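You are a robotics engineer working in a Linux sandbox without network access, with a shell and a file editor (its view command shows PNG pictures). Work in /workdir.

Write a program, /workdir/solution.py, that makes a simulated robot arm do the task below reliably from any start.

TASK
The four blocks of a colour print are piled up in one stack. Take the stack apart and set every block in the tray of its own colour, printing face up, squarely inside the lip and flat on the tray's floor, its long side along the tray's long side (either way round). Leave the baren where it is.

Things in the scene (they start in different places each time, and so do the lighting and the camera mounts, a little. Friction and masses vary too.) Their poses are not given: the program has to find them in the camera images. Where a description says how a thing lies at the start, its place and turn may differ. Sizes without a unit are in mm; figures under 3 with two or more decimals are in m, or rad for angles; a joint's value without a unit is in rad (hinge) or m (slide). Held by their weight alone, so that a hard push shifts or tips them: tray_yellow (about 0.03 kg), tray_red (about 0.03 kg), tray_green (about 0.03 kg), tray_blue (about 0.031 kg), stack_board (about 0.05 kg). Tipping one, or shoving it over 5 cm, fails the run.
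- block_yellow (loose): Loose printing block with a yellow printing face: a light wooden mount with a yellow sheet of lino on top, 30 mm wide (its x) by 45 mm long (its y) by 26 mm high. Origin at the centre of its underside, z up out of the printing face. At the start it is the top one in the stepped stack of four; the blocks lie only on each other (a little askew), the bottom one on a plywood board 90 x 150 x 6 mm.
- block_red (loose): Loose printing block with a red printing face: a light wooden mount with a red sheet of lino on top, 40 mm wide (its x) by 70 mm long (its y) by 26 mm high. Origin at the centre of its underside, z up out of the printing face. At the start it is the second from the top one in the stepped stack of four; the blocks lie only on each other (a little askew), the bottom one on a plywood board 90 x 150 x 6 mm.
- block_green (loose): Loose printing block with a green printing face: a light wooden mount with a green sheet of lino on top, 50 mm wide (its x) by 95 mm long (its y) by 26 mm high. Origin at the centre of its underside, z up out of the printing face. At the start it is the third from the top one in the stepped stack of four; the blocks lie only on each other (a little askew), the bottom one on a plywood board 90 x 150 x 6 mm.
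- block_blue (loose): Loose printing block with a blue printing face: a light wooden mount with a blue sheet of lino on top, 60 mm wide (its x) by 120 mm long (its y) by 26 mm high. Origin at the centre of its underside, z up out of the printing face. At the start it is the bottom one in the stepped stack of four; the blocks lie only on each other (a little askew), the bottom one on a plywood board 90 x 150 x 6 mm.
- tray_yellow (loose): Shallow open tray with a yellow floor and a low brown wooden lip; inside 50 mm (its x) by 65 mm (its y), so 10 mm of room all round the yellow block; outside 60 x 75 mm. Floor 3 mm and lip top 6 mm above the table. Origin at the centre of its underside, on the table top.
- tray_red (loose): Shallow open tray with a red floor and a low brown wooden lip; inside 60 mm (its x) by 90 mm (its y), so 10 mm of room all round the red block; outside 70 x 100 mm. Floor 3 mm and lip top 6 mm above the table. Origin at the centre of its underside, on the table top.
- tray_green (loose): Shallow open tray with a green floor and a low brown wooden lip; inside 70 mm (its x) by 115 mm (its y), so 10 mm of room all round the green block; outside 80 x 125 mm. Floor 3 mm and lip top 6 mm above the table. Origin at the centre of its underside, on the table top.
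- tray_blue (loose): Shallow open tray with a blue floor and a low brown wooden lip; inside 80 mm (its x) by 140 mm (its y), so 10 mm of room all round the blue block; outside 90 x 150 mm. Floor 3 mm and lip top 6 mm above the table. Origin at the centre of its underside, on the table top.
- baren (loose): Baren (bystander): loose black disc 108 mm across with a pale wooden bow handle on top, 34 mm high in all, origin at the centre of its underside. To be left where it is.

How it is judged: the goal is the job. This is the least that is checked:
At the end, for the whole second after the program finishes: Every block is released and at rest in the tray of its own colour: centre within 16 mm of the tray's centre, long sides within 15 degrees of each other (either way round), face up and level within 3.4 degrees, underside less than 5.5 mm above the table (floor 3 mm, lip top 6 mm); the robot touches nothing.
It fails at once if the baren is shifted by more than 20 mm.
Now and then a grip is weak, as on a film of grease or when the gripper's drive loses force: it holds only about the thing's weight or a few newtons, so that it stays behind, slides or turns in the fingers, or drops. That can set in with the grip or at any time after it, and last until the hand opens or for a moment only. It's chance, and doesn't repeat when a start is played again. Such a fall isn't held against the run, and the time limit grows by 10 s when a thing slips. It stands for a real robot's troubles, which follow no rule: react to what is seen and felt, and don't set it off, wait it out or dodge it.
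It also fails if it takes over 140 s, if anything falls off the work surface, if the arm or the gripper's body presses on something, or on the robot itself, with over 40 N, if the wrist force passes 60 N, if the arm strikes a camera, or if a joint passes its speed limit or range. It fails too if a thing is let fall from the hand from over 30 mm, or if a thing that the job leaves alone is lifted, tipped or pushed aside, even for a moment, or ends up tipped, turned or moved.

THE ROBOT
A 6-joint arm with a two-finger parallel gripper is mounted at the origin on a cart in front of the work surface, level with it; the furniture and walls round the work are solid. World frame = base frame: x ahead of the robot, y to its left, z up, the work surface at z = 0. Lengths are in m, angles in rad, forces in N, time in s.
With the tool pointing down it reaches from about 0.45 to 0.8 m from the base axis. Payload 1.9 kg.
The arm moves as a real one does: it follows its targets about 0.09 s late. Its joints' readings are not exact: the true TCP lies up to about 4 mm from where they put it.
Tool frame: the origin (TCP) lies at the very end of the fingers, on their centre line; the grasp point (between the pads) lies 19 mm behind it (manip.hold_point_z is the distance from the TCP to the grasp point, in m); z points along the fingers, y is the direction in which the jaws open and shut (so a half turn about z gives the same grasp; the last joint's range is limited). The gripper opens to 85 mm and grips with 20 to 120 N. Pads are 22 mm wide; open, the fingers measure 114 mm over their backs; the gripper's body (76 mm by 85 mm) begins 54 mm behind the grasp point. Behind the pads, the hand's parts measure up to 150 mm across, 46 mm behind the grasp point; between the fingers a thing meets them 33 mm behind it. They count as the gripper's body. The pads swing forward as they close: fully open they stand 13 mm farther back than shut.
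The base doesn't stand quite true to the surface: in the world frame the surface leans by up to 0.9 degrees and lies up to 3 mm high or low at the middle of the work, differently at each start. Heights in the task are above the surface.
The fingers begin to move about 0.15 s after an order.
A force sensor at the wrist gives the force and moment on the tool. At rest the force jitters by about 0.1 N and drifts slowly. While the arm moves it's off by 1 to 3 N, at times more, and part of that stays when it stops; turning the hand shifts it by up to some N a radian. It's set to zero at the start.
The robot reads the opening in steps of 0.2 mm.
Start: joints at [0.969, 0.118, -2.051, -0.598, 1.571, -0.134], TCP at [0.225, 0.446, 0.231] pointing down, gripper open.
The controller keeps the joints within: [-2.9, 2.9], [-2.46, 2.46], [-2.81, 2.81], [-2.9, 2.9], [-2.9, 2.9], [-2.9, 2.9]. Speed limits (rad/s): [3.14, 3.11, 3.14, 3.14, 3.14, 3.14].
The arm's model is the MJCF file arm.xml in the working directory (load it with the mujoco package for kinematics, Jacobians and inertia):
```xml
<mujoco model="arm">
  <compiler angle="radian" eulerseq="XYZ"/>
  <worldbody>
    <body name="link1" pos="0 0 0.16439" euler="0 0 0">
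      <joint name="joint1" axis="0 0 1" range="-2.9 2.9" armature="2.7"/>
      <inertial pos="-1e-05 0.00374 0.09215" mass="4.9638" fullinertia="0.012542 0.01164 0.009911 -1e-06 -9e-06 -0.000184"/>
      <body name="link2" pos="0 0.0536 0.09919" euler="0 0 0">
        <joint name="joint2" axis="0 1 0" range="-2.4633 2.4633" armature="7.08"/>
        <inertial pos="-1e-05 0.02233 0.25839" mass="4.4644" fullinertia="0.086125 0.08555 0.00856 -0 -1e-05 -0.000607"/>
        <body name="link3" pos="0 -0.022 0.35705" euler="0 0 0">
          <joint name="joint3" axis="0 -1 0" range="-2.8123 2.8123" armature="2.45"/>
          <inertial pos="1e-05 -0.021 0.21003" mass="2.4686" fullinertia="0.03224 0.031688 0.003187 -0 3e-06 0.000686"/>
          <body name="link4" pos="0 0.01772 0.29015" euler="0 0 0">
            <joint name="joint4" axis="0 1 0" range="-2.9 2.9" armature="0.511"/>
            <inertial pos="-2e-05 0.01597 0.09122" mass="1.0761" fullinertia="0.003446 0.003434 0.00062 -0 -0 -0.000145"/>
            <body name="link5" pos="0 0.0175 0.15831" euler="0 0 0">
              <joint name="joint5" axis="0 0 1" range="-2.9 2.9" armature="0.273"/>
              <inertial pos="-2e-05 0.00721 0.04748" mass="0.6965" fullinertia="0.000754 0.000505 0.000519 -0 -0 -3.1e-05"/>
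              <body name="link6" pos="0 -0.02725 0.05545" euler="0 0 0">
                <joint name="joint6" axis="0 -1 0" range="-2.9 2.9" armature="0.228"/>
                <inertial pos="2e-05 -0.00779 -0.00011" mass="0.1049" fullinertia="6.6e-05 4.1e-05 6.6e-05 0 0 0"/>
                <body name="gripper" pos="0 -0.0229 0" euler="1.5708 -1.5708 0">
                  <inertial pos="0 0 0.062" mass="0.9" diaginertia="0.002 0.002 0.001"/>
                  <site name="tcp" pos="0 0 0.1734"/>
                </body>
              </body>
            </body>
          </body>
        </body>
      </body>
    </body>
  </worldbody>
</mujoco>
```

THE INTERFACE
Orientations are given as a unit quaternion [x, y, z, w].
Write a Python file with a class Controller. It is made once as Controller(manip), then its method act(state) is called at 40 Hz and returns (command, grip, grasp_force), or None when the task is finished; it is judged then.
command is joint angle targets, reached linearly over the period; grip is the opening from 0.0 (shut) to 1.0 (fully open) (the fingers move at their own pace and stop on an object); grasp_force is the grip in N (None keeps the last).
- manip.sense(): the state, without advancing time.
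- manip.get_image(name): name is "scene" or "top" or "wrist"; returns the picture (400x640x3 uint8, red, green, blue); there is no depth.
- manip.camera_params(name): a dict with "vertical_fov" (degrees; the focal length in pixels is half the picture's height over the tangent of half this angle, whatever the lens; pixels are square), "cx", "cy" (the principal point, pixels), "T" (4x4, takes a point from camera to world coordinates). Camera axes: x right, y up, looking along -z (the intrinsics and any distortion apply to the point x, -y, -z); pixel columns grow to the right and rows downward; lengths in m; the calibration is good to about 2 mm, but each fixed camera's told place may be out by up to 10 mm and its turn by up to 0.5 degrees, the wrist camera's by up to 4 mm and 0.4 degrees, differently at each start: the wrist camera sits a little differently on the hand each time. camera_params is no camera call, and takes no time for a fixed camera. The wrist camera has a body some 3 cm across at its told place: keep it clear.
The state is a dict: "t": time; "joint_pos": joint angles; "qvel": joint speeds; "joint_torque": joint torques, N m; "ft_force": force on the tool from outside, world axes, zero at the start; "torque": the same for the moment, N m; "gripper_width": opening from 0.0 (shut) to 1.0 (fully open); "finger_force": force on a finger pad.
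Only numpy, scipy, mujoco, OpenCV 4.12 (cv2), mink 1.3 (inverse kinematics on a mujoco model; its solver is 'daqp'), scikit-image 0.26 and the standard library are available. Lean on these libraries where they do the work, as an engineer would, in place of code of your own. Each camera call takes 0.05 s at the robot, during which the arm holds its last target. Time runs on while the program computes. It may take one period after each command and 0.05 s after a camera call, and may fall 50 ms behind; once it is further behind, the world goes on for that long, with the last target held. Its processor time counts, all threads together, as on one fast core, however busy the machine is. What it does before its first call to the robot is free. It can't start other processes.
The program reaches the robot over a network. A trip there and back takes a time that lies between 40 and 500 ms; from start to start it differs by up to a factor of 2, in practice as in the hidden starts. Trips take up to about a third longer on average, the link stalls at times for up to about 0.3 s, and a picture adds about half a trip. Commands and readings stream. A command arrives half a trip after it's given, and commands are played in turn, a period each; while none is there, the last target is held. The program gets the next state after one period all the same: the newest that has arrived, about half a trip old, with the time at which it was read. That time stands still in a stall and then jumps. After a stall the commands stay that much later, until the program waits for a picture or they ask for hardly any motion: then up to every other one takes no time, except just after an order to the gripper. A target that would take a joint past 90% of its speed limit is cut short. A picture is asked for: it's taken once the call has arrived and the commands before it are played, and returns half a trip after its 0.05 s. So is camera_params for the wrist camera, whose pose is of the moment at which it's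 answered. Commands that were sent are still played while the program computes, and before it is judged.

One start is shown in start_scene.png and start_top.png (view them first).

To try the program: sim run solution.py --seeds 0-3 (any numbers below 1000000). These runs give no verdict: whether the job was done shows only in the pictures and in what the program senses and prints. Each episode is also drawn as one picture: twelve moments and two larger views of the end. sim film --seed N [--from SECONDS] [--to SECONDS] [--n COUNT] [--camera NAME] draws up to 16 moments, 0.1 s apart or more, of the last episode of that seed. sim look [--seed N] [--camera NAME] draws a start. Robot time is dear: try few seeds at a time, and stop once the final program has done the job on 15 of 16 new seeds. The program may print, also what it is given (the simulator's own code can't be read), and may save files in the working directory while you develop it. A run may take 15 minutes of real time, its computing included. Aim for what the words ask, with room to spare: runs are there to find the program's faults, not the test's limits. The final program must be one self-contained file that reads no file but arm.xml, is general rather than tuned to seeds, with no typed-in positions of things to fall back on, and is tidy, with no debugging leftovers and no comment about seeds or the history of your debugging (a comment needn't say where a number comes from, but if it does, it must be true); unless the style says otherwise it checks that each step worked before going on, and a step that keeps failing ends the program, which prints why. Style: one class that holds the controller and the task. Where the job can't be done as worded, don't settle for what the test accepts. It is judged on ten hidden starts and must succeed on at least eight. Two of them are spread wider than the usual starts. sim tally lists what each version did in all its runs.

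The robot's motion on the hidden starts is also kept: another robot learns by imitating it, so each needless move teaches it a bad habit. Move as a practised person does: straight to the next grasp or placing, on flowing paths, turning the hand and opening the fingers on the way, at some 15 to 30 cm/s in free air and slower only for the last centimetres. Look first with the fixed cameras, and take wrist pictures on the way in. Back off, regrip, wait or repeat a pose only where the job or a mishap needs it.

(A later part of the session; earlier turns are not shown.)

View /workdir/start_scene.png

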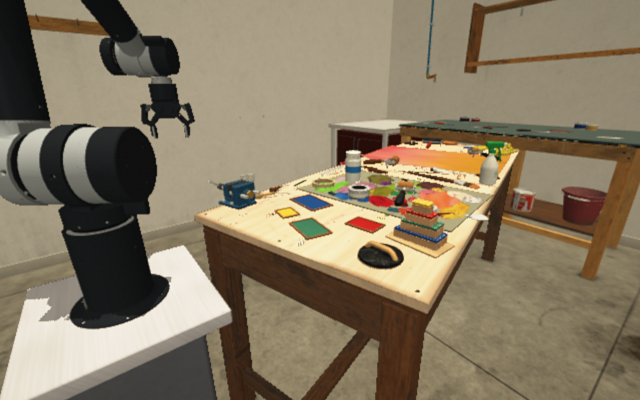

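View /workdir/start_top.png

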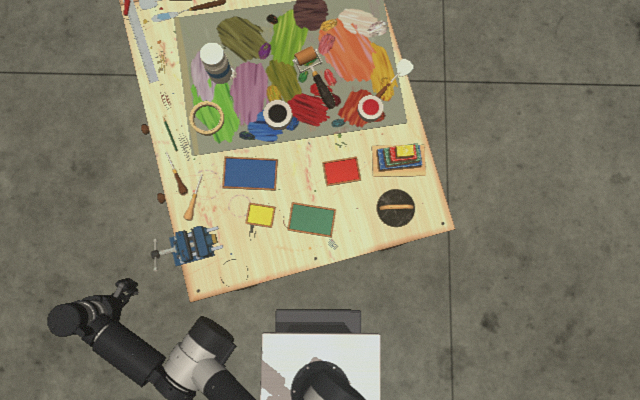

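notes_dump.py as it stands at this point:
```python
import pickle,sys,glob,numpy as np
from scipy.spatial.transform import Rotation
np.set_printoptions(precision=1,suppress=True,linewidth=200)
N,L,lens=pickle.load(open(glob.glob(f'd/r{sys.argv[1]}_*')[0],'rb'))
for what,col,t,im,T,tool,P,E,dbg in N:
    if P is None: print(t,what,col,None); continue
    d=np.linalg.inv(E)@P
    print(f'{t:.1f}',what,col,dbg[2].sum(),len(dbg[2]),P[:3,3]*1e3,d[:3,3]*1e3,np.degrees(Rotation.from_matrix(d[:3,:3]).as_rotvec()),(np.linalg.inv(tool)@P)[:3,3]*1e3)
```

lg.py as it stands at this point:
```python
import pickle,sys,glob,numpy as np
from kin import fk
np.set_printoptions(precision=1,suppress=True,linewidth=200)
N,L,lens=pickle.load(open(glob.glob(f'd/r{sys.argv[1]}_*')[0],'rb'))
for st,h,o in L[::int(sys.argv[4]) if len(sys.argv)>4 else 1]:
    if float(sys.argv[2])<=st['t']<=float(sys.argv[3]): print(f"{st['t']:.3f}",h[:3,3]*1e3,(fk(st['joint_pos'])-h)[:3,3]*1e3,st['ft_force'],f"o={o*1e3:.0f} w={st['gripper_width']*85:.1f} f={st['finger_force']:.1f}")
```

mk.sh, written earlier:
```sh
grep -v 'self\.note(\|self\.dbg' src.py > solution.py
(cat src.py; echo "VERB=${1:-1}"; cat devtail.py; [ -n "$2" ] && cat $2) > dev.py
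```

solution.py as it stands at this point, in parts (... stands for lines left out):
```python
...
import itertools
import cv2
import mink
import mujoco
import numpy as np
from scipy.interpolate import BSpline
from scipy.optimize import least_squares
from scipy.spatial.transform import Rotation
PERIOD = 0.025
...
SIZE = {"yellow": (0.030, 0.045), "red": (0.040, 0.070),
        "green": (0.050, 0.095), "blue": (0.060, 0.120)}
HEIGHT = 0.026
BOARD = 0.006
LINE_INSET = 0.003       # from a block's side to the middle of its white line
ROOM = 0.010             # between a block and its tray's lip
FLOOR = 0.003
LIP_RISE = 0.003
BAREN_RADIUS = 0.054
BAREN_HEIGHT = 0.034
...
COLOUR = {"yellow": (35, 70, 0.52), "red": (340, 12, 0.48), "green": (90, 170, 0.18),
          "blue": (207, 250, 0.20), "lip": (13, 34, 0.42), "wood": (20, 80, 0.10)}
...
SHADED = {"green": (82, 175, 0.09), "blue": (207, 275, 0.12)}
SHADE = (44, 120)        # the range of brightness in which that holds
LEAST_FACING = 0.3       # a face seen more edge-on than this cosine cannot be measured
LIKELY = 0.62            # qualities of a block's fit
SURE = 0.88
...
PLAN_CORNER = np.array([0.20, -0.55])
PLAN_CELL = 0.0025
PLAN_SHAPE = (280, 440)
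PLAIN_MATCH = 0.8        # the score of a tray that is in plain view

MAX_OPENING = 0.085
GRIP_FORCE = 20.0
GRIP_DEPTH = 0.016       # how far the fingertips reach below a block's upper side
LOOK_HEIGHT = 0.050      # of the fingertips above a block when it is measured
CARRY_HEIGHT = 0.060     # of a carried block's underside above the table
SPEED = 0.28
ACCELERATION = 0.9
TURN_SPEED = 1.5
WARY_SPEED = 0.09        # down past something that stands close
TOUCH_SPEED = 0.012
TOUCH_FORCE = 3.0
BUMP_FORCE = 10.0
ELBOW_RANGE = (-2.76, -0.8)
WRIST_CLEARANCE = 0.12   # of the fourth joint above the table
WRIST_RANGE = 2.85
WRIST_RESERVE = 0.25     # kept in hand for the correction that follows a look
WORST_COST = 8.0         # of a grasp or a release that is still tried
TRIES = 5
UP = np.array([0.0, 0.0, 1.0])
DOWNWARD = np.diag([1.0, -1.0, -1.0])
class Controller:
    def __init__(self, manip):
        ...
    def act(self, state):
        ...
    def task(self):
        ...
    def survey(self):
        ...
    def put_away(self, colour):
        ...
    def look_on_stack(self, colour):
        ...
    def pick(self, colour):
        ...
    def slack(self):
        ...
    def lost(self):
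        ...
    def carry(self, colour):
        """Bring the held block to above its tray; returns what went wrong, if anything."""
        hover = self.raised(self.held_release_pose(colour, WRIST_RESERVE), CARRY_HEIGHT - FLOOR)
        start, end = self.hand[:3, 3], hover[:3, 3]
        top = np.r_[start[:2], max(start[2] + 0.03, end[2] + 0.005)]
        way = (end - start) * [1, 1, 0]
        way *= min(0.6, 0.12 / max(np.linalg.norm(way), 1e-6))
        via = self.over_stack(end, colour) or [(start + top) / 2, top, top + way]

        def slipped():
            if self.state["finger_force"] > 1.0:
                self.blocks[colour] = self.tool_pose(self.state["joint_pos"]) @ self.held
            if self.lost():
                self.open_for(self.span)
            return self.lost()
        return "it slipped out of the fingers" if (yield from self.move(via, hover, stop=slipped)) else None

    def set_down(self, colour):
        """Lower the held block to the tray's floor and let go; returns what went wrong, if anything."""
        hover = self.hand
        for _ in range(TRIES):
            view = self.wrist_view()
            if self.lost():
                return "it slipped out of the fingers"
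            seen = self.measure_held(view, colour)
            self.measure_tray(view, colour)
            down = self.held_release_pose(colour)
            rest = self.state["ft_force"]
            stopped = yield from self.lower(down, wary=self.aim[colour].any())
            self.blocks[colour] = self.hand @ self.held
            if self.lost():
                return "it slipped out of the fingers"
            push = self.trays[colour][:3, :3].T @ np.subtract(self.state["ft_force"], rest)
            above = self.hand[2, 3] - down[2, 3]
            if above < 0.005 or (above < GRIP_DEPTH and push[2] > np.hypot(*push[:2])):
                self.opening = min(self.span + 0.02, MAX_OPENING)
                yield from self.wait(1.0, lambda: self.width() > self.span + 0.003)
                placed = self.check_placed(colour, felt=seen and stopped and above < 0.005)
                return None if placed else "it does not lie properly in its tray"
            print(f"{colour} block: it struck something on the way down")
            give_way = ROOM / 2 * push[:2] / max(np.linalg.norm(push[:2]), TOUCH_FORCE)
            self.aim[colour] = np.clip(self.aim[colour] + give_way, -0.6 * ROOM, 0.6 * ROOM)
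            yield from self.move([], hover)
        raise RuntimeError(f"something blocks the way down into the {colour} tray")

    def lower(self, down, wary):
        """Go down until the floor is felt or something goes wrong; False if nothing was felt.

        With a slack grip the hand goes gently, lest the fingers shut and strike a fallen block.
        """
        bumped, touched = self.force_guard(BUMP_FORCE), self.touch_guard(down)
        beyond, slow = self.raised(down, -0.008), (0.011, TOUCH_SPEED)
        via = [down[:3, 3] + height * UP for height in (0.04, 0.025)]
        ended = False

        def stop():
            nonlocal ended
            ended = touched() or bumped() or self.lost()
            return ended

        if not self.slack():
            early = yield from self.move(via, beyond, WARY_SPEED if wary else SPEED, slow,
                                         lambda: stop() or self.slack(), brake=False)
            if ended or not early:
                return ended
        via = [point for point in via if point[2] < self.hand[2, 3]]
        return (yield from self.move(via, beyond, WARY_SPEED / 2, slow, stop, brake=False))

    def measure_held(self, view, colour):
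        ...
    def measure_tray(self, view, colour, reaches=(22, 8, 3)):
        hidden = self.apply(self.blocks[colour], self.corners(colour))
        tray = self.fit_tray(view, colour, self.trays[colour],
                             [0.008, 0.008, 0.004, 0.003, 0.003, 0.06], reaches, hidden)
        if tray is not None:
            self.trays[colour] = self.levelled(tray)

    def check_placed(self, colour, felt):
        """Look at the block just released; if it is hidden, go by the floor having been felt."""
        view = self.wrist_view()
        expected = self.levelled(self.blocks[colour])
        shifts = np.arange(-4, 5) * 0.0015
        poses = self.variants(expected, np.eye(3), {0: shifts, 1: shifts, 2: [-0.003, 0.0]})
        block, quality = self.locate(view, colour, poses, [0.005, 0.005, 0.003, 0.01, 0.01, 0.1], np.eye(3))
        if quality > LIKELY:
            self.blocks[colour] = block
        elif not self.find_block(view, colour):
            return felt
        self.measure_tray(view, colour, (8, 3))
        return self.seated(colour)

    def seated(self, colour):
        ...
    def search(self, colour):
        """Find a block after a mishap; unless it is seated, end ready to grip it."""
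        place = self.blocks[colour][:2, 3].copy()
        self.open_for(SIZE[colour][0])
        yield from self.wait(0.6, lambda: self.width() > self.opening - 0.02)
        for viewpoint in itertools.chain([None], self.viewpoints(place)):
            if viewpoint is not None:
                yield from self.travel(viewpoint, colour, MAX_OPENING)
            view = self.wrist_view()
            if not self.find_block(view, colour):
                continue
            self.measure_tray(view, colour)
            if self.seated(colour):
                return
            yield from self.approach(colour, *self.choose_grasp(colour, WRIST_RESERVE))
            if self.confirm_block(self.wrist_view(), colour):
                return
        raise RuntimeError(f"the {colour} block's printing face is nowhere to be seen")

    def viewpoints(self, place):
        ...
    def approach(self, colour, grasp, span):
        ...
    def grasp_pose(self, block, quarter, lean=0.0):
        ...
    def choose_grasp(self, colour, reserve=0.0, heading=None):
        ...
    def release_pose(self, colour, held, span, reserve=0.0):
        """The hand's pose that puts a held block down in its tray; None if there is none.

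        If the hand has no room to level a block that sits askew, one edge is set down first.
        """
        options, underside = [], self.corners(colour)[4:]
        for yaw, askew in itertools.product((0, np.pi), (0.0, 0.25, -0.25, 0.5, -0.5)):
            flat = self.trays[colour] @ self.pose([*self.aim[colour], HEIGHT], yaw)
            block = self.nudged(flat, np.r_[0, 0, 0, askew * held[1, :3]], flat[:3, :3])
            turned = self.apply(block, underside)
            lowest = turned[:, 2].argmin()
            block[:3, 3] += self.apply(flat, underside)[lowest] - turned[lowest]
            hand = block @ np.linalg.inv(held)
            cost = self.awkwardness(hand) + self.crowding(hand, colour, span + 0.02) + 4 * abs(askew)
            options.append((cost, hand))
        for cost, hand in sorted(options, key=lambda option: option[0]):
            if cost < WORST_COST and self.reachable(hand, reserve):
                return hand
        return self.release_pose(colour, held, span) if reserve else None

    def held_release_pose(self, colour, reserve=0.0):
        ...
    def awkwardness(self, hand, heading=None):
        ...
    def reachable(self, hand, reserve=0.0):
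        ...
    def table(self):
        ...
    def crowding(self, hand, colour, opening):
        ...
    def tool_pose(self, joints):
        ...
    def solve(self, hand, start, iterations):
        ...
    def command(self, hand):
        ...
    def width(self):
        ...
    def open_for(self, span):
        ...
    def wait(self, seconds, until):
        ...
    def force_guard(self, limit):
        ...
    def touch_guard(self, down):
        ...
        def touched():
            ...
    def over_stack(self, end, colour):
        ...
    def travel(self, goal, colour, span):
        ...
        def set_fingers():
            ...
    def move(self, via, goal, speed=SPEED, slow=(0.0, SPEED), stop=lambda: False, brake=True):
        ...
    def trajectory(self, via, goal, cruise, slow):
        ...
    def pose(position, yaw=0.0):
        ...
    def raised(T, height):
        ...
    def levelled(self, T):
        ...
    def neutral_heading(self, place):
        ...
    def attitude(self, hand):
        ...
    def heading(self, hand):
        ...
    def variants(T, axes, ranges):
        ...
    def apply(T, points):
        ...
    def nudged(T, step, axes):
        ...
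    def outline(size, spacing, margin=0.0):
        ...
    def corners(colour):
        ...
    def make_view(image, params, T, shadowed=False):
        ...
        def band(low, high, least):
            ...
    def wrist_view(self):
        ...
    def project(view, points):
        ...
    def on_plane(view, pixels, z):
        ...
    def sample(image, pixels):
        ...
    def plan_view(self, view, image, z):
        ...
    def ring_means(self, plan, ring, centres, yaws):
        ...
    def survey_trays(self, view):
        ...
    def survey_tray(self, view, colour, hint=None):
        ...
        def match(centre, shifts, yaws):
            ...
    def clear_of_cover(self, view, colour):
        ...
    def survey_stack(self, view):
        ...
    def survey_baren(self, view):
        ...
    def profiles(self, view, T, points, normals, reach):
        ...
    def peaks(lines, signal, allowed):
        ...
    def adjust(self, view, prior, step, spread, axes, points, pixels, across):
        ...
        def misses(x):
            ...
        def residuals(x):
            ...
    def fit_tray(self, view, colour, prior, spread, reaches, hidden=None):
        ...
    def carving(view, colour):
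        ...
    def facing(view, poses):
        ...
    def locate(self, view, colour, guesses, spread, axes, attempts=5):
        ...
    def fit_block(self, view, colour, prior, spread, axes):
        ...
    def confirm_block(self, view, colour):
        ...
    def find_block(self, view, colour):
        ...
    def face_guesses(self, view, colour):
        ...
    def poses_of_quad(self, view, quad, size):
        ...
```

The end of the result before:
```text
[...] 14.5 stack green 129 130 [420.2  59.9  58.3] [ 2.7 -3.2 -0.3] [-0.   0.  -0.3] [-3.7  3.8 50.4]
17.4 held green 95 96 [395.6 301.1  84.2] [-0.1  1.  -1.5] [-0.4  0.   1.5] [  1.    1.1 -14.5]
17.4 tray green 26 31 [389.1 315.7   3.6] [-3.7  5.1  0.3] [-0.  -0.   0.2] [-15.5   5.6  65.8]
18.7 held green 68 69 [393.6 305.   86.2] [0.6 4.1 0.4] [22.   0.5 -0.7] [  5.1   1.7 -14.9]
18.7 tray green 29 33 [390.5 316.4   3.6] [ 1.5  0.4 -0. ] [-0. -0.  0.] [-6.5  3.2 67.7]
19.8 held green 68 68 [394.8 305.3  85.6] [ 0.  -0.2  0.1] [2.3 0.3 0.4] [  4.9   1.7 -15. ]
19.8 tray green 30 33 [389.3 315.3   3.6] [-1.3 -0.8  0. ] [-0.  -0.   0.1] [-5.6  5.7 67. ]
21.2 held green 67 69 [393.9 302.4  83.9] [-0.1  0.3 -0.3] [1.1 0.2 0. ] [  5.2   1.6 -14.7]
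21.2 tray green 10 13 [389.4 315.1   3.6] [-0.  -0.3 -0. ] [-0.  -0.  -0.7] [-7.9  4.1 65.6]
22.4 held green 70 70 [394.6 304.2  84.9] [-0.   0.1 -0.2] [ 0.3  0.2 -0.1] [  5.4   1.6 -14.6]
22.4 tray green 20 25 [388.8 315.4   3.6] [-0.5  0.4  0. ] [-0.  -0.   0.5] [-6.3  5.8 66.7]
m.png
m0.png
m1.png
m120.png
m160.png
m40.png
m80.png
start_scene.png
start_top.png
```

```bash
cd /workdir && python notes_dump.py 19 | head -20; python lg.py 19 6.0 10.5 2
```

```text
3.0 stack yellow 61 61 [612.2  19.3 113.5] [-4.9 -4.   3.5] [-0. -0. -4.] [ 4.1  4.8 47.7]
6.3 held yellow 62 62 [373.1 298.4  91.1] [-2.4  0.6  0.4] [-0.1 -0.   0. ] [ -0.6   2.4 -16.4]
6.3 tray yellow 44 44 [372.7 299.2   5.4] [-2.2 -2.3 -1.1] [ 0.  -0.   0.1] [-1.4  2.7 69.4]
8.4 placed yellow 16 17 [371.5 302.1  21.4] [-0.3  6.  -2. ] [ 0.   0.  -0.4] [ -6.6   2.6 -14.5]
8.4 found yellow None
8.8333 found yellow None
10.25 found yellow None
11.5333 found yellow None
13.25 found yellow None
15.475 found yellow None
18.0667 found yellow None
20.325 found yellow None
6.025 [375.7 297.6  73.9] [  9.4 -11.    5.1] [-2.  -0.4 -0.3] o=0 w=29.4 f=16.9
6.075 [374.8 298.6  73.6] [ 6.2 -7.3  4. ] [-1.9 -0.1 -0.9] o=0 w=29.4 f=16.9
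6.125 [374.7 298.8  73.5] [ 3.8 -4.2  3. ] [-1.3  0.5 -0.5] o=0 w=29.4 f=16.9
6.292 [374.7 298.8  73.4] [ 0.8 -0.6  1.2] [-1.2  0.1 -0.5] o=0 w=29.4 f=16.9
6.342 [374.7 298.6  72.5] [ 0.7 -0.4  1.9] [-1.4  0.1 -0.3] o=0 w=29.4 f=16.9
6.392 [374.8 298.3  69.8] [ 0.7 -0.   4.5] [-1.4 -0.1 -0.4] o=0 w=29.4 f=16.9
6.442 [374.9 297.8  65.7] [0.6 0.5 8.3] [-1.4 -0.  -0.6] o=0 w=29.4 f=16.9
6.492 [375.  297.3  61.2] [ 0.7  1.  11.9] [-1.4 -0.3 -0. ] o=0 w=29.4 f=16.9
6.542 [375.1 297.   56.7] [ 0.8  1.5 14.2] [-1.1  0.3  0.3] o=0 w=29.4 f=16.9
6.592 [375.1 296.7  52.3] [ 0.5  1.7 14.8] [-1.4  0.6 -0. ] o=0 w=29.4 f=16.9
6.642 [375.2 296.5  47.8] [-0.   1.6 14.3] [-1.  -0.5 -0.2] o=0 w=29.4 f=16.9
6.692 [375.2 296.3  43.3] [-0.6  1.5 13.7] [-1.5  0.4 -0.3] o=0 w=29.4 f=16.9
6.742 [375.2 296.2  38.8] [-0.9  1.4 13.3] [-1.2 -0.4  0.2] o=0 w=29.4 f=16.9
6.792 [375.3 296.1  34.3] [-1.1  1.3 13.2] [-1.6  0.4 -0.7] o=0 w=29.4 f=16.9
6.842 [375.3 296.1  29.8] [-1.2  1.4 13.1] [-1.1 -0.  -0.4] o=0 w=29.4 f=16.9
6.892 [375.3 296.   25.3] [-1.2  1.4 13.1] [-1.   0.  -0.7] o=0 w=29.4 f=16.9
6.942 [375.3 296.   21.2] [-1.3  1.4 12.7] [-1.3 -0.  -0.4] o=0 w=29.4 f=16.9
6.992 [375.3 296.   18.6] [-1.5  1.2 10.7] [-1.  -0.5 -0.1] o=0 w=29.4 f=16.9
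7.042 [375.3 296.   17.4] [-1.8  1.   7.3] [-0.7 -0.5 -0.2] o=0 w=29.4 f=16.9
7.092 [375.3 296.   16.8] [-2.3  0.7  3.6] [-1.3 -0.2 -0.5] o=0 w=29.4 f=16.9
7.142 [375.3 296.   16.2] [-2.9  0.4  0.9] [-1.1 -0.9 -0.9] o=0 w=29.4 f=16.9
7.192 [375.3 296.   15.6] [-3.2  0.2 -0.1] [-2.  -0.1  1.3] o=0 w=29.4 f=17.3
7.242 [375.3 296.   15. ] [-2.8  0.2  0.2] [-1.5 -0.2  1.1] o=0 w=29.4 f=16.9
7.292 [375.3 296.   14.4] [-2.4  0.1  0.9] [-1.3  0.1  0.4] o=0 w=29.4 f=16.8
7.342 [375.3 296.   13.8] [-1.8  0.   1.4] [-1.5 -0.2  1.3] o=0 w=29.4 f=16.9
7.392 [375.3 296.   13.2] [-1.2  0.1  1.9] [-1.3 -0.1  2.1] o=0 w=29.4 f=17.0
7.442 [375.3 296.   12.6] [-0.7  0.2  2.2] [-1.7 -0.7  2. ] o=0 w=29.4 f=16.9
7.492 [375.3 296.   12. ] [-0.4  0.2  2.2] [-1.6 -0.5  1.4] o=0 w=29.4 f=16.9
7.542 [375.3 296.   11.4] [-0.3  0.1  2.1] [-1.3 -0.3  1.6] o=0 w=29.4 f=16.9
7.592 [375.3 296.   10.8] [-0.2  0.   1.9] [-1.3 -0.5  1.7] o=0 w=29.4 f=16.9
7.642 [375.3 296.   10.2] [-0.2 -0.   1.9] [-1.5 -0.5  1.5] o=0 w=29.4 f=16.9
7.692 [375.3 296.    9.6] [-0.1 -0.1  1.8] [-1.9 -0.5  1.2] o=0 w=29.4 f=16.9
7.742 [375.3 296.    9. ] [-0.1 -0.1  1.8] [-1.6 -0.7  1.3] o=0 w=29.4 f=16.9
7.792 [375.3 296.    8.4] [-0.1 -0.1  1.8] [-1.5 -0.6  1.4] o=0 w=29.4 f=16.9
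7.842 [375.3 296.    7.8] [-0.  -0.1  1.7] [-1.6 -0.7  1.6] o=0 w=29.4 f=16.9
7.892 [375.3 296.    7.3] [-0.  -0.1  1.6] [-1.7 -0.3  2. ] o=0 w=29.4 f=16.9
7.942 [375.3 296.    7.1] [-0.  -0.1  1.2] [-2.  -0.4  1.9] o=0 w=29.4 f=16.9
7.992 [375.3 296.    7. ] [-0.  -0.1  0.8] [-1.6 -0.3  1.6] o=0 w=29.4 f=16.9
8.042 [375.3 296.    7. ] [-0.  -0.1  0.3] [-1.5 -0.1  1.4] o=50 w=29.4 f=16.9
8.092 [375.3 296.    7. ] [-0.  -0.1 -0. ] [-1.7 -0.3  1.4] o=50 w=29.4 f=16.9
8.142 [375.3 296.    7. ] [-0.  -0.1 -0.1] [-1.7 -0.3  1.5] o=50 w=29.4 f=16.9
8.192 [375.3 296.    7. ] [-0.  -0.1 -0.1] [-1.8 -0.4  1.5] o=50 w=29.4 f=16.8
8.242 [375.3 296.    7. ] [-0.  -0.1 -0.1] [-1.3 -0.3  0.2] o=50 w=30.0 f=0.8
8.292 [375.3 296.    7. ] [-0.  -0.1 -0.2] [-1.5 -0.4  0.2] o=58 w=36.7 f=0.0
9.083 [375.3 296.    7.4] [-0.1  0.  -0.6] [-1.5 -0.2 -0.7] o=58 w=38.2 f=19.7
9.133 [375.3 296.    9.2] [-0.1  0.  -2.4] [-1.5 -0.3 -0.6] o=58 w=38.2 f=19.7
9.183 [375.3 296.   13.1] [-0.1  0.  -6.3] [-1.5 -0.3 -0.6] o=58 w=38.2 f=19.7
9.233 [375.3 296.   19.3] [  0.    0.  -12.3] [-1.3 -0.4 -1.3] o=58 w=38.2 f=19.7
9.283 [375.3 296.   27.7] [  0.2   0.1 -19.3] [-1.6  0.  -1.2] o=58 w=38.2 f=19.7
9.333 [375.3 296.1  38.4] [  0.2   0.1 -26.7] [-1.1 -0.3 -1.9] o=85 w=38.2 f=19.7
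9.383 [375.2 296.2  51.1] [  0.7   0.3 -33.3] [-1.1 -0.4 -1.4] o=85 w=38.2 f=19.7
9.433 [375.2 296.4  64.9] [  1.    0.2 -38.6] [-0.9 -0.6 -1.9] o=85 w=38.2 f=19.7
9.483 [375.1 296.6  78.9] [  1.1   0.  -41.9] [-0.9  0.1 -1.4] o=85 w=38.2 f=19.7
9.533 [375.  296.9  92.9] [  1.   -0.4 -43.4] [-1.3 -0.8 -0.8] o=85 w=38.2 f=19.7
9.583 [374.9 297.3 106.9] [  0.2  -1.3 -44.1] [-1.2 -0.8 -1.6] o=85 w=38.2 f=19.7
9.633 [374.7 298.  120.9] [  0.1  -2.2 -43.9] [-1.4 -0.1 -0.8] o=85 w=38.2 f=19.7
9.683 [374.4 299.  134.5] [  0.7  -3.1 -43. ] [-0.7  0.2 -0.8] o=85 w=38.2 f=19.7
9.733 [373.9 300.5 146.7] [  1.5  -4.4 -40.7] [-0.7 -0.1  0.4] o=85 w=38.2 f=19.7
9.783 [373.3 302.5 156.6] [  2.5  -6.  -36.5] [-1.2 -0.4 -0.3] o=85 w=38.2 f=19.7
9.833 [372.6 305.1 164. ] [  3.4  -7.7 -30.1] [-1.2 -1.1 -0.8] o=85 w=38.2 f=19.7
9.883 [371.7 308.  168.7] [  4.3  -9.1 -22.1] [-0.7 -1.  -0.6] o=85 w=38.2 f=19.7
9.933 [370.8 311.2 170.6] [  5.2 -10.1 -13.3] [-0.6 -0.3  0.9] o=85 w=38.2 f=19.7
9.983 [369.9 314.  170.7] [  5.6 -10.2  -5.2] [-0.8 -0.4  1.1] o=85 w=38.2 f=19.7
10.033 [369.5 315.5 170.2] [ 5.4 -8.7  0.3] [-0.8 -0.7  0.4] o=85 w=38.2 f=19.7
10.083 [369.4 315.9 170. ] [ 4.5 -5.9  2.5] [-0.9 -0.2  0.1] o=85 w=38.2 f=19.7
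10.133 [369.4 315.9 170. ] [ 3.2 -3.2  2.8] [-1.2 -0.3 -0.5] o=85 w=38.2 f=19.7
```

```bash
cd /workdir && sim look --seed 234 --camera scene; python lg.py 20 16.6 19.0 2
```

```text
picture: /workdir/pics/look_209.png
16.633 [403.2 233.2  72.9] [  5.7 -65.8   2. ] [-1.2  1.2  0.5] o=0 w=49.1 f=21.0
16.683 [401.7 247.2  72.5] [  5.9 -65.7   2.5] [-1.   0.1 -0.1] o=0 w=49.1 f=21.0
16.733 [400.3 261.   72. ] [  5.9 -65.4   2.8] [-0.2  1.1 -0.4] o=0 w=49.1 f=21.0
16.783 [398.9 274.   71.6] [  5.7 -64.5   2.9] [ 0.7 -0.2 -0.1] o=0 w=49.1 f=21.0
16.833 [397.7 285.2  71.2] [  5.4 -61.7   2.9] [ 0.2 -0.5  0.6] o=0 w=49.1 f=21.0
16.883 [396.8 294.1  70.8] [  4.9 -56.8   2.8] [0.8 0.1 1. ] o=0 w=49.1 f=21.0
16.933 [396.1 300.8  70.6] [  4.1 -49.6   2.6] [ 0.6 -0.1 -1. ] o=0 w=49.1 f=21.0
16.983 [395.7 304.9  70.4] [  3.2 -40.2   2.3] [ 0.1 -1.   0.5] o=0 w=49.1 f=21.0
17.033 [395.4 307.2  70.4] [  2.1 -30.1   2. ] [-0.5  0.3  0.2] o=0 w=49.1 f=21.0
17.083 [395.3 308.3  70.3] [  1.2 -20.6   1.7] [-0.2  0.4 -0.2] o=0 w=49.1 f=21.0
17.133 [395.3 308.4  70.3] [  0.3 -12.4   1.4] [-0.3  0.2 -0.6] o=0 w=49.1 f=21.0
17.625 [395.3 308.5  70.2] [ 1.4 -6.5 -0.5] [  6.7 -30.1   2.6] o=0 w=49.1 f=23.7
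17.675 [395.  308.8  69.3] [ 1.6 -6.8  0.3] [  6.6 -30.1   2.6] o=0 w=49.1 f=23.7
17.725 [394.4 309.5  66.8] [ 2.3 -7.5  2.9] [  6.7 -30.1   2.6] o=0 w=49.1 f=23.7
17.775 [393.5 310.6  62.9] [ 3.2 -8.6  6.7] [  6.9 -30.    3.3] o=0 w=49.1 f=23.7
17.825 [392.7 311.5  58.6] [ 3.5 -9.4 10.1] [  2.8 -23.9   2.5] o=0 w=49.1 f=24.9
17.875 [392.1 312.2  54.2] [ 3.9 -9.8 12.7] [  6.  -27.    4.6] o=0 w=49.1 f=27.6
17.925 [391.6 312.7  49.8] [ 4.6 -9.6 14.6] [  4.2 -35.1   5.4] o=0 w=49.1 f=32.1
17.975 [391.3 313.1  45.3] [ 5.3 -9.4 15.4] [  7.3 -29.1   3.6] o=0 w=49.1 f=34.5
18.025 [391.1 313.3  40.8] [ 5.1 -9.1 15.2] [  7.8 -32.1   2.3] o=0 w=49.1 f=38.4
18.075 [390.9 313.5  36.3] [ 4.6 -8.7 14.8] [  5.5 -29.8   1.4] o=0 w=49.1 f=37.6
18.125 [390.9 313.5  48.9] [ 3.5 -6.7 -2.2] [  5.3 -14.6  -0.2] o=0 w=49.1 f=22.0
18.175 [391.1 313.3  49.9] [ 2.1 -4.7 -7.5] [  3.3 -13.7   0. ] o=0 w=49.1 f=22.0
18.225 [391.7 312.6  52.5] [ -0.3  -3.5 -13.4] [ 3.1 -7.6 -4.7] o=0 w=49.1 f=21.6
18.275 [392.6 311.5  57.3] [ -2.5  -2.4 -15.9] [  2.2 -12.5  -5. ] o=0 w=49.1 f=21.6
18.325 [393.8 310.2  62.8] [ -3.7  -0.1 -17.5] [ 0.3 -2.2 -6.7] o=0 w=49.1 f=22.1
18.375 [394.7 309.2  67.2] [ -4.5   1.4 -18.4] [ 0.  -1.3 -7.9] o=0 w=49.1 f=22.1
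18.425 [395.2 308.6  69.6] [ -5.4   2.  -16.9] [ 1.  -0.1 -7.2] o=0 w=49.1 f=22.0
18.475 [395.3 308.5  70.2] [ -5.6   2.1 -12.7] [ 0.1 -0.5 -6.7] o=0 w=49.1 f=21.9
18.525 [395.3 308.4  70.3] [-4.8  1.7 -7.4] [ 0.  -1.5 -4.8] o=0 w=49.0 f=21.7
18.950 [395.3 308.5  70.2] [-0.3  0.5  0.7] [-0.2  0.2 -0.4] o=0 w=49.0 f=22.0
19.000 [395.1 309.3  69.7] [ 0.  -0.4  1.2] [-0.1  0.1 -0.6] o=0 w=49.0 f=22.0
```

View /workdir/pics/look_209.png

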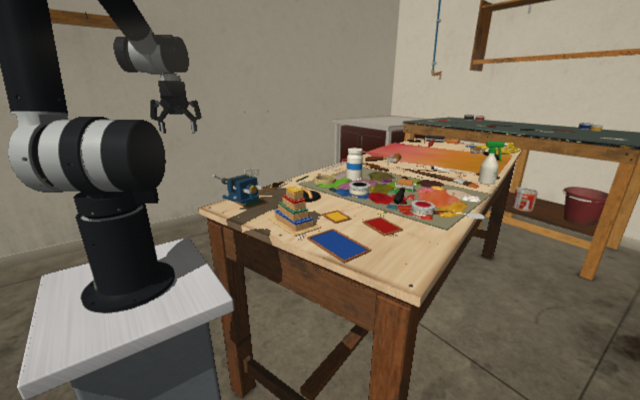

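```bash
cd /workdir && python - <<'E'
s=open('src.py').read()
def rep(a,b):
    global s
    assert s.count(a)==1,a
    s=s.replace(a,b)
rep('''LOOK_HEIGHT = 0.050 ''','''RELEASE_GAP = 0.006      # opened any wider down in a tray, the fingers could wedge in its lip
LOOK_HEIGHT = 0.050 ''')
rep('''WARY_SPEED = 0.09 ''','''STAND_OFF = 0.014        # to the clear side, on the way down into a tray that is partly covered
WARY_SPEED = 0.09 ''')
rep('''        hover = self.raised(self.held_release_pose(colour, WRIST_RESERVE), CARRY_HEIGHT - FLOOR)
''','''        hover = self.raised(self.held_release_pose(colour, WRIST_RESERVE), CARRY_HEIGHT - FLOOR)
        hover[:3, 3] += self.stand_off(colour)
''')
rep('''            stopped = yield from self.lower(down, wary=self.aim[colour].any())
            self.note("touch", colour, down)
            self.blocks[colour] = self.hand @ self.held
''','''            stopped = yield from self.lower(down, self.stand_off(colour))
            self.note("touch", colour, down)
            # If nothing stopped the hand, the floor has pushed the block up in a weak grip.
            self.blocks[colour] = (self.hand if stopped else down) @ self.held
''')
rep('''                self.opening = min(self.span + 0.02, MAX_OPENING)
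                yield from self.wait(1.0, lambda: self.width() > self.span + 0.003)
                placed = self.check_placed(colour, felt=seen and stopped and above < 0.005)
''','''                self.opening = self.width() + RELEASE_GAP
                yield from self.wait(1.0, lambda: self.width() > self.opening - RELEASE_GAP / 2)
                placed = self.check_placed(colour, presumed=seen and above < 0.005)
''')
rep('''    def lower(self, down, wary):
''','''    def stand_off(self, colour):
        """The step to the clear side of a tray that is partly covered; zero for any other."""
        aim = self.aim[colour]
        return STAND_OFF * self.trays[colour][:3, :2] @ aim / max(np.linalg.norm(aim), 1e-6)

    def lower(self, down, aside):
''')
rep('''        With a slack grip the hand goes gently, lest the fingers shut and strike a fallen block.
''','''        From aside, the block closes in only just above the lip. With a slack grip the hand goes
        gently, lest the fingers shut and strike a fallen block.
''')
rep('''        via = [down[:3, 3] + height * UP for height in (0.04, 0.025)]
        ended = False
''','''        via = [down[:3, 3] + aside + height * UP for height in (0.04, 0.025)]
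        if aside.any():
            via += [down[:3, 3] + share * aside + 0.005 * UP for share in (1.0, 0.5, 0.0, 0.0)]
        ended = False
''')
rep('''WARY_SPEED if wary else SPEED''','''WARY_SPEED if aside.any() else SPEED''')
rep('''    def check_placed(self, colour, felt):
        """Look at the block just released; if it is hidden, go by the floor having been felt."""''','''    def check_placed(self, colour, presumed):
        """Look at the block just released; if it is hidden, go by what is presumed from the descent."""''')
rep('''            return felt
''','''            return presumed
''')
rep('''2: [-0.003, 0.0]})''','''2: [-0.003, 0.0, 0.003]})''')
rep('''        self.open_for(SIZE[colour][0])
        yield from self.wait(0.6, lambda: self.width() > self.opening - 0.02)
''','''        if self.opening == 0.0:
            self.open_for(SIZE[colour][0])
        yield from self.wait(0.6, lambda: self.width() > self.opening - 0.02)
''')
rep('''self.crowding(hand, colour, span + 0.02) +''','''self.crowding(hand, colour, span + RELEASE_GAP) +''')
open('src.py','w').write(s)
E
cat > tt.py <<'E'
import numpy as np, importlib.util
exec(open('solution.py').read())
c=Controller(None)
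down=c.pose([0.4,0.3,0.013]); down[:3,:3]=down[:3,:3]@DOWNWARD
aside=np.array([0,-0.014,0]); c.hand=c.raised(down,0.057); c.hand[:3,3]+=aside
via = [down[:3, 3] + aside + height * UP for height in (0.04, 0.025)]
via += [down[:3, 3] + share * aside + 0.005 * UP for share in (1.0, 0.5, 0.0, 0.0)]
P=c.trajectory(via,c.raised(down,-0.008),0.09,(0.011,0.012))
for i,p in enumerate(P[::2]): print(i*0.05, np.round((p[:3,3]-down[:3,3])*1e3,1))
E
sh mk.sh; python tt.py
```

```text
0.0 [  0. -14.  57.]
0.05 [  0.  -14.   56.5]
0.1 [  0.  -14.   54.7]
0.15000000000000002 [  0.  -14.   51.3]
0.2 [  0.  -14.   46.9]
0.25 [  0.  -14.   42.4]
0.30000000000000004 [  0.  -14.   37.9]
0.35000000000000003 [  0.  -14.   33.4]
0.4 [  0.  -14.   28.9]
0.45 [  0.  -14.   24.4]
0.5 [  0.  -14.   19.9]
0.55 [  0.  -13.8  15.4]
0.6000000000000001 [  0.  -13.3  11. ]
0.65 [  0.  -12.    7.4]
0.7000000000000001 [-0.  -9.4  5.5]
0.75 [ 0.  -5.7  5. ]
0.8 [ 0.  -2.3  4.9]
0.8500000000000001 [ 0.  -0.7  4.4]
0.9 [ 0.  -0.2  3.2]
0.9500000000000001 [ 0.  -0.1  2.4]
1.0 [ 0.  -0.1  1.8]
1.05 [ 0.  -0.   1.2]
1.1 [ 0.  -0.   0.6]
1.1500000000000001 [-0. -0. -0.]
1.2000000000000002 [-0.  -0.  -0.6]
1.25 [-0.  -0.  -1.2]
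1.3 [-0.  -0.  -1.8]
1.35 [ 0.  -0.  -2.4]
1.4000000000000001 [ 0. -0. -3.]
1.4500000000000002 [-0.  -0.  -3.6]
1.5 [ 0.  -0.  -4.2]
1.55 [-0.  -0.  -4.8]
1.6 [-0.  -0.  -5.4]
1.6500000000000001 [ 0. -0. -6.]
1.7000000000000002 [ 0.  -0.  -6.6]
1.75 [ 0.  -0.  -7.1]
1.8 [-0.  -0.  -7.4]
1.85 [-0.  -0.  -7.7]
1.9000000000000001 [ 0.  -0.  -7.9]
1.9500000000000002 [ 0. -0. -8.]
```

```bash
cd /workdir && sed -i 's/share \* aside + 0.005 \* UP/share * aside + 0.008 * UP/' src.py && sh mk.sh && sim run dev.py --seeds 234,326
```

```bash
cd /workdir && sh mk.sh; sim run dev.py --seeds 234,326
```

```text
seed 234: ran (28.02 s, 1.49 s of it while the program computed)
  peaks (forces smoothed over 0.04 s; joint_speed as a share of its limit): {'wrist_N': 18.4, 'joint_speed': 0.36}
  printed:
    3.1 stack yellow q=0.97 n=60/61 p=[424.5  52.9 110.3] d=[-1.9 -0.6  0.3] r=[-0.   0.   5.4]
    4.5 grip yellow w=29.2 f=22.2 F=[1.7 0.1 3.4]
    5.7 held yellow q=0.97 n=60/60 p=[552.5  16.9  86.3] d=[ 1.3 -0.9 -0.2] r=[-0.2  0.   0.2]
    5.7 tray yellow q=0.00 n=42/42 p=[552.8  17.9   4.1] d=[ 2.6 -3.2  0.8] r=[-0.   0.   0.7]
    6.8 touch yellow dz=-0.7 F=[-2.3 -1.3  8.9]
    7.2 placed yellow q=1.00 n=62/62 p=[553.7  17.6  28.9] d=[-0.9  0.2 -0.5] r=[-0.3  0.  -0.1]
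    7.2 tray yellow q=0.00 n=30/30 p=[550.8  18.8   2.9] d=[ 2.1 -0.7 -1.2] r=[-0.   0.   0.1]
    7.2 seated yellow p=[-3.   0.9 26. ] yaw=0.2 gap=6.9
    yellow block: in its tray, 3 mm from the middle
    8.6 stack red q=0.97 n=95/95 p=[422.6  56.5  84.7] d=[ 1.8 -3.6  0.3] r=[-0.  0. -4.]
    9.8 grip red w=39.3 f=20.9 F=[ 1.6 -0.4  3.2]
    11.5 held red q=0.94 n=89/89 p=[ 618.4 -113.5   85.2] d=[-0.  -0.  -1.4] r=[-0.4  0.   0.1]
    11.5 tray red q=0.00 n=45/51 p=[ 616.9 -113.7    2.4] d=[ 2.2 -2.4 -0.9] r=[-0.  -0.   0.4]
    12.5 touch red dz=0.2 F=[-2.2 -0.9  7.8]
    12.8 placed red q=0.96 n=94/94 p=[ 617.6 -114.3   28.1] d=[-0.8  0.6 -0.5] r=[-0.3  0.1 -0.1]
    12.8 tray red q=0.00 n=28/31 p=[ 615.6 -111.7    0.9] d=[ 1.5 -1.8 -1.5] r=[-0.  -0.   0.6]
    12.8 seated red p=[-2.3  2.4 27.1] yaw=0.7 gap=7.2
    red block: in its tray, 3 mm from the middle
    14.6 stack green q=0.98 n=129/129 p=[420.2  59.9  58.3] d=[ 2.7 -3.2 -0.3] r=[-0.1  0.  -0.3]
    15.9 grip green w=49.1 f=20.3 F=[ 0.2 -0.4  6.7]
    17.5 held green q=0.79 n=68/68 p=[396.2 294.2  85.2] d=[-0.   0.1 -1.4] r=[-0.3  0.   0.1]
    17.5 tray green q=0.00 n=10/13 p=[389.7 316.1   3.7] d=[-3.1  5.5  0.4] r=[-0.   0.  -0.3]
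    19.1 touch green dz=1.8 F=[-2.8 -2.3 13.6]
    19.6 placed green q=0.43 n=20/20 p=[391.4 314.7  28.5] d=[-1.4 -1.3 -3. ] r=[-0.   0.   0.1]
    19.6 found green NONE
    green block: in its tray, 3 mm from the middle
    21.6 stack blue q=0.98 n=163/163 p=[419.5  56.1  31.2] d=[ 0.4  3.8 -1.1] r=[-0.1 -0.   3.9]
    22.8 grip blue w=59.0 f=22.2 F=[-0.9  0.7  4.6]
    24.3 held blue q=0.82 n=104/105 p=[ 445.9 -122.3   87.8] d=[-0.  -1.2  0.3] r=[-0.2  0.   0. ]
    24.3 tray blue q=0.00 n=54/57 p=[ 442.3 -120.6    1.3] d=[-3.2  2.7 -2. ] r=[0.  0.  0.7]
    25.6 touch blue dz=-1.0 F=[-1.3 -0.2  6.2]
    26.0 placed blue q=0.78 n=114/114 p=[ 442.6 -121.1   26. ] d=[-0.3  0.6 -0.3] r=[-0.2  0.1 -0.1]
    26.0 tray blue q=0.00 n=46/48 p=[ 443.8 -120.    -0. ] d=[ 1.5  0.5 -1.4] r=[-0.  -0.  -0.1]
    26.0 seated blue p=[-1.3 -1.1 26.1] yaw=0.0 gap=8.7
    blue block: in its tray, 2 mm from the middle
    saved 23
seed 326: ran (28.22 s, 0.49 s of it while the program computed)
  peaks (forces smoothed over 0.04 s; joint_speed as a share of its limit): {'wrist_N': 13.0, 'joint_speed': 0.38}
  printed:
    2.8 stack yellow q=0.98 n=61/61 p=[612.3  19.3 113.6] d=[-4.9 -4.   3.6] r=[-0. -0. -4.]
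    4.0 grip yellow w=29.2 f=23.7 F=[-2.3  0.   9.3]
    6.0 held yellow q=0.99 n=62/62 p=[373.8 284.4  91.1] d=[-2.4  0.7  0.3] r=[-0.2 -0.   0.2]
    6.0 tray yellow q=0.00 n=35/35 p=[372.5 299.5   4.5] d=[-2.4 -1.9 -2. ] r=[ 0.  -0.   0.4]
    7.2 touch yellow dz=1.5 F=[-4.6 -2.3 17. ]
    7.5 placed yellow q=0.64 n=24/24 p=[373.1 296.6  32.4] d=[0.4 0.  0.3] r=[-0.  -0.   0.1]
    7.5 tray yellow q=0.00 n=34/34 p=[374.8 298.9   6.4] d=[ 2.2 -1.   1.8] r=[-0.  -0.  -0.2]
    7.5 seated yellow p=[-2.2 -2.  26. ] yaw=-0.3 gap=7.8
    yellow block: in its tray, 3 mm from the middle
    9.7 stack red q=0.98 n=96/96 p=[612.3  15.8  87.6] d=[-1.2 -3.3  0.1] r=[-0.  -0.   4.1]
    10.9 grip red w=39.1 f=22.4 F=[-5.9  0.4 13.9]
    12.5 held red q=0.99 n=97/97 p=[544.2 260.8  90.5] d=[-0.   1.2  0.3] r=[-0.4 -0.1 -0. ]
    12.5 tray red q=0.00 n=48/51 p=[542.  257.4  12.4] d=[-2.6 -3.5  5.8] r=[-0.  -0.   0.4]
    13.7 touch red dz=-4.8 F=[-3.1 -0.9  5.8]
    14.1 placed red q=1.00 n=98/98 p=[542.4 257.6  33.8] d=[0.5 0.1 0.1] r=[-0.1 -0.2 -0. ]
    14.1 tray red q=0.00 n=43/51 p=[542.1 257.2   9. ] d=[ 0.1 -0.2 -3.4] r=[-0.  -0.   0.4]
    14.1 seated red p=[ 0.4  0.3 24.8] yaw=0.4 gap=9.3
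    red block: in its tray, 0 mm from the middle
    15.8 stack green q=0.98 n=129/129 p=[612.   12.9  61.6] d=[-1.5 -2.5 -0. ] r=[-0.1 -0.   1.7]
    16.9 grip green w=49.1 f=22.0 F=[-0.7 -0.2  5. ]
    18.5 held green q=0.93 n=120/120 p=[ 634.  -169.8   89.7] d=[0.  1.2 0.1] r=[-0.4 -0.1 -0.1]
    18.5 tray green q=0.00 n=57/58 p=[ 633.  -172.6    9.8] d=[1.  1.4 3.2] r=[0.  0.  0.4]
    19.7 touch green dz=-3.5 F=[-2.4  0.6  5.4]
    20.1 placed green q=0.95 n=126/127 p=[ 633.7 -172.8   32.3] d=[ 0.7 -0.2  0.1] r=[-0.1 -0.2  0. ]
    20.1 tray green q=0.00 n=43/44 p=[ 633.7 -171.8    7.3] d=[-0.6 -0.8 -2.4] r=[-0.   0.  -0.2]
    20.1 seated green p=[-0.1  1.  25. ] yaw=0.2 gap=8.9
    green block: in its tray, 1 mm from the middle
    21.6 stack blue q=0.98 n=163/163 p=[613.8  13.8  36.1] d=[2.1 0.  0.5] r=[-0.2 -0.  -2.2]
    22.8 grip blue w=58.8 f=21.8 F=[-1.  -0.2  2.6]
    24.4 held blue q=0.81 n=128/128 p=[ 475.4 -184.3   89.3] d=[ 0.  -1.  -0.2] r=[-0.4 -0.1 -0. ]
    24.4 tray blue q=0.00 n=38/38 p=[ 473.5 -186.8    7.5] d=[-0.6 -2.4  1. ] r=[-0.  -0.   0.7]
    25.8 touch blue dz=-2.9 F=[-2.6  1.   5.2]
    26.1 placed blue q=0.75 n=134/134 p=[ 474.1 -187.2   30.5] d=[ 0.6 -0.4 -0.2] r=[-0.2 -0.1 -0. ]
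    26.1 tray blue q=0.00 n=55/56 p=[ 475.1 -185.8    5. ] d=[ 1.6  1.1 -2.6] r=[ 0.  -0.  -0.1]
    26.1 seated blue p=[-1.  -1.4 25.5] yaw=-0.1 gap=8.4
    blue block: in its tray, 2 mm from the middle
    saved 22
seed 234 drawn, picture: /workdir/pics/film_25_234.png
seed 326 drawn, picture: /workdir/pics/film_25_326.png
2 run
```

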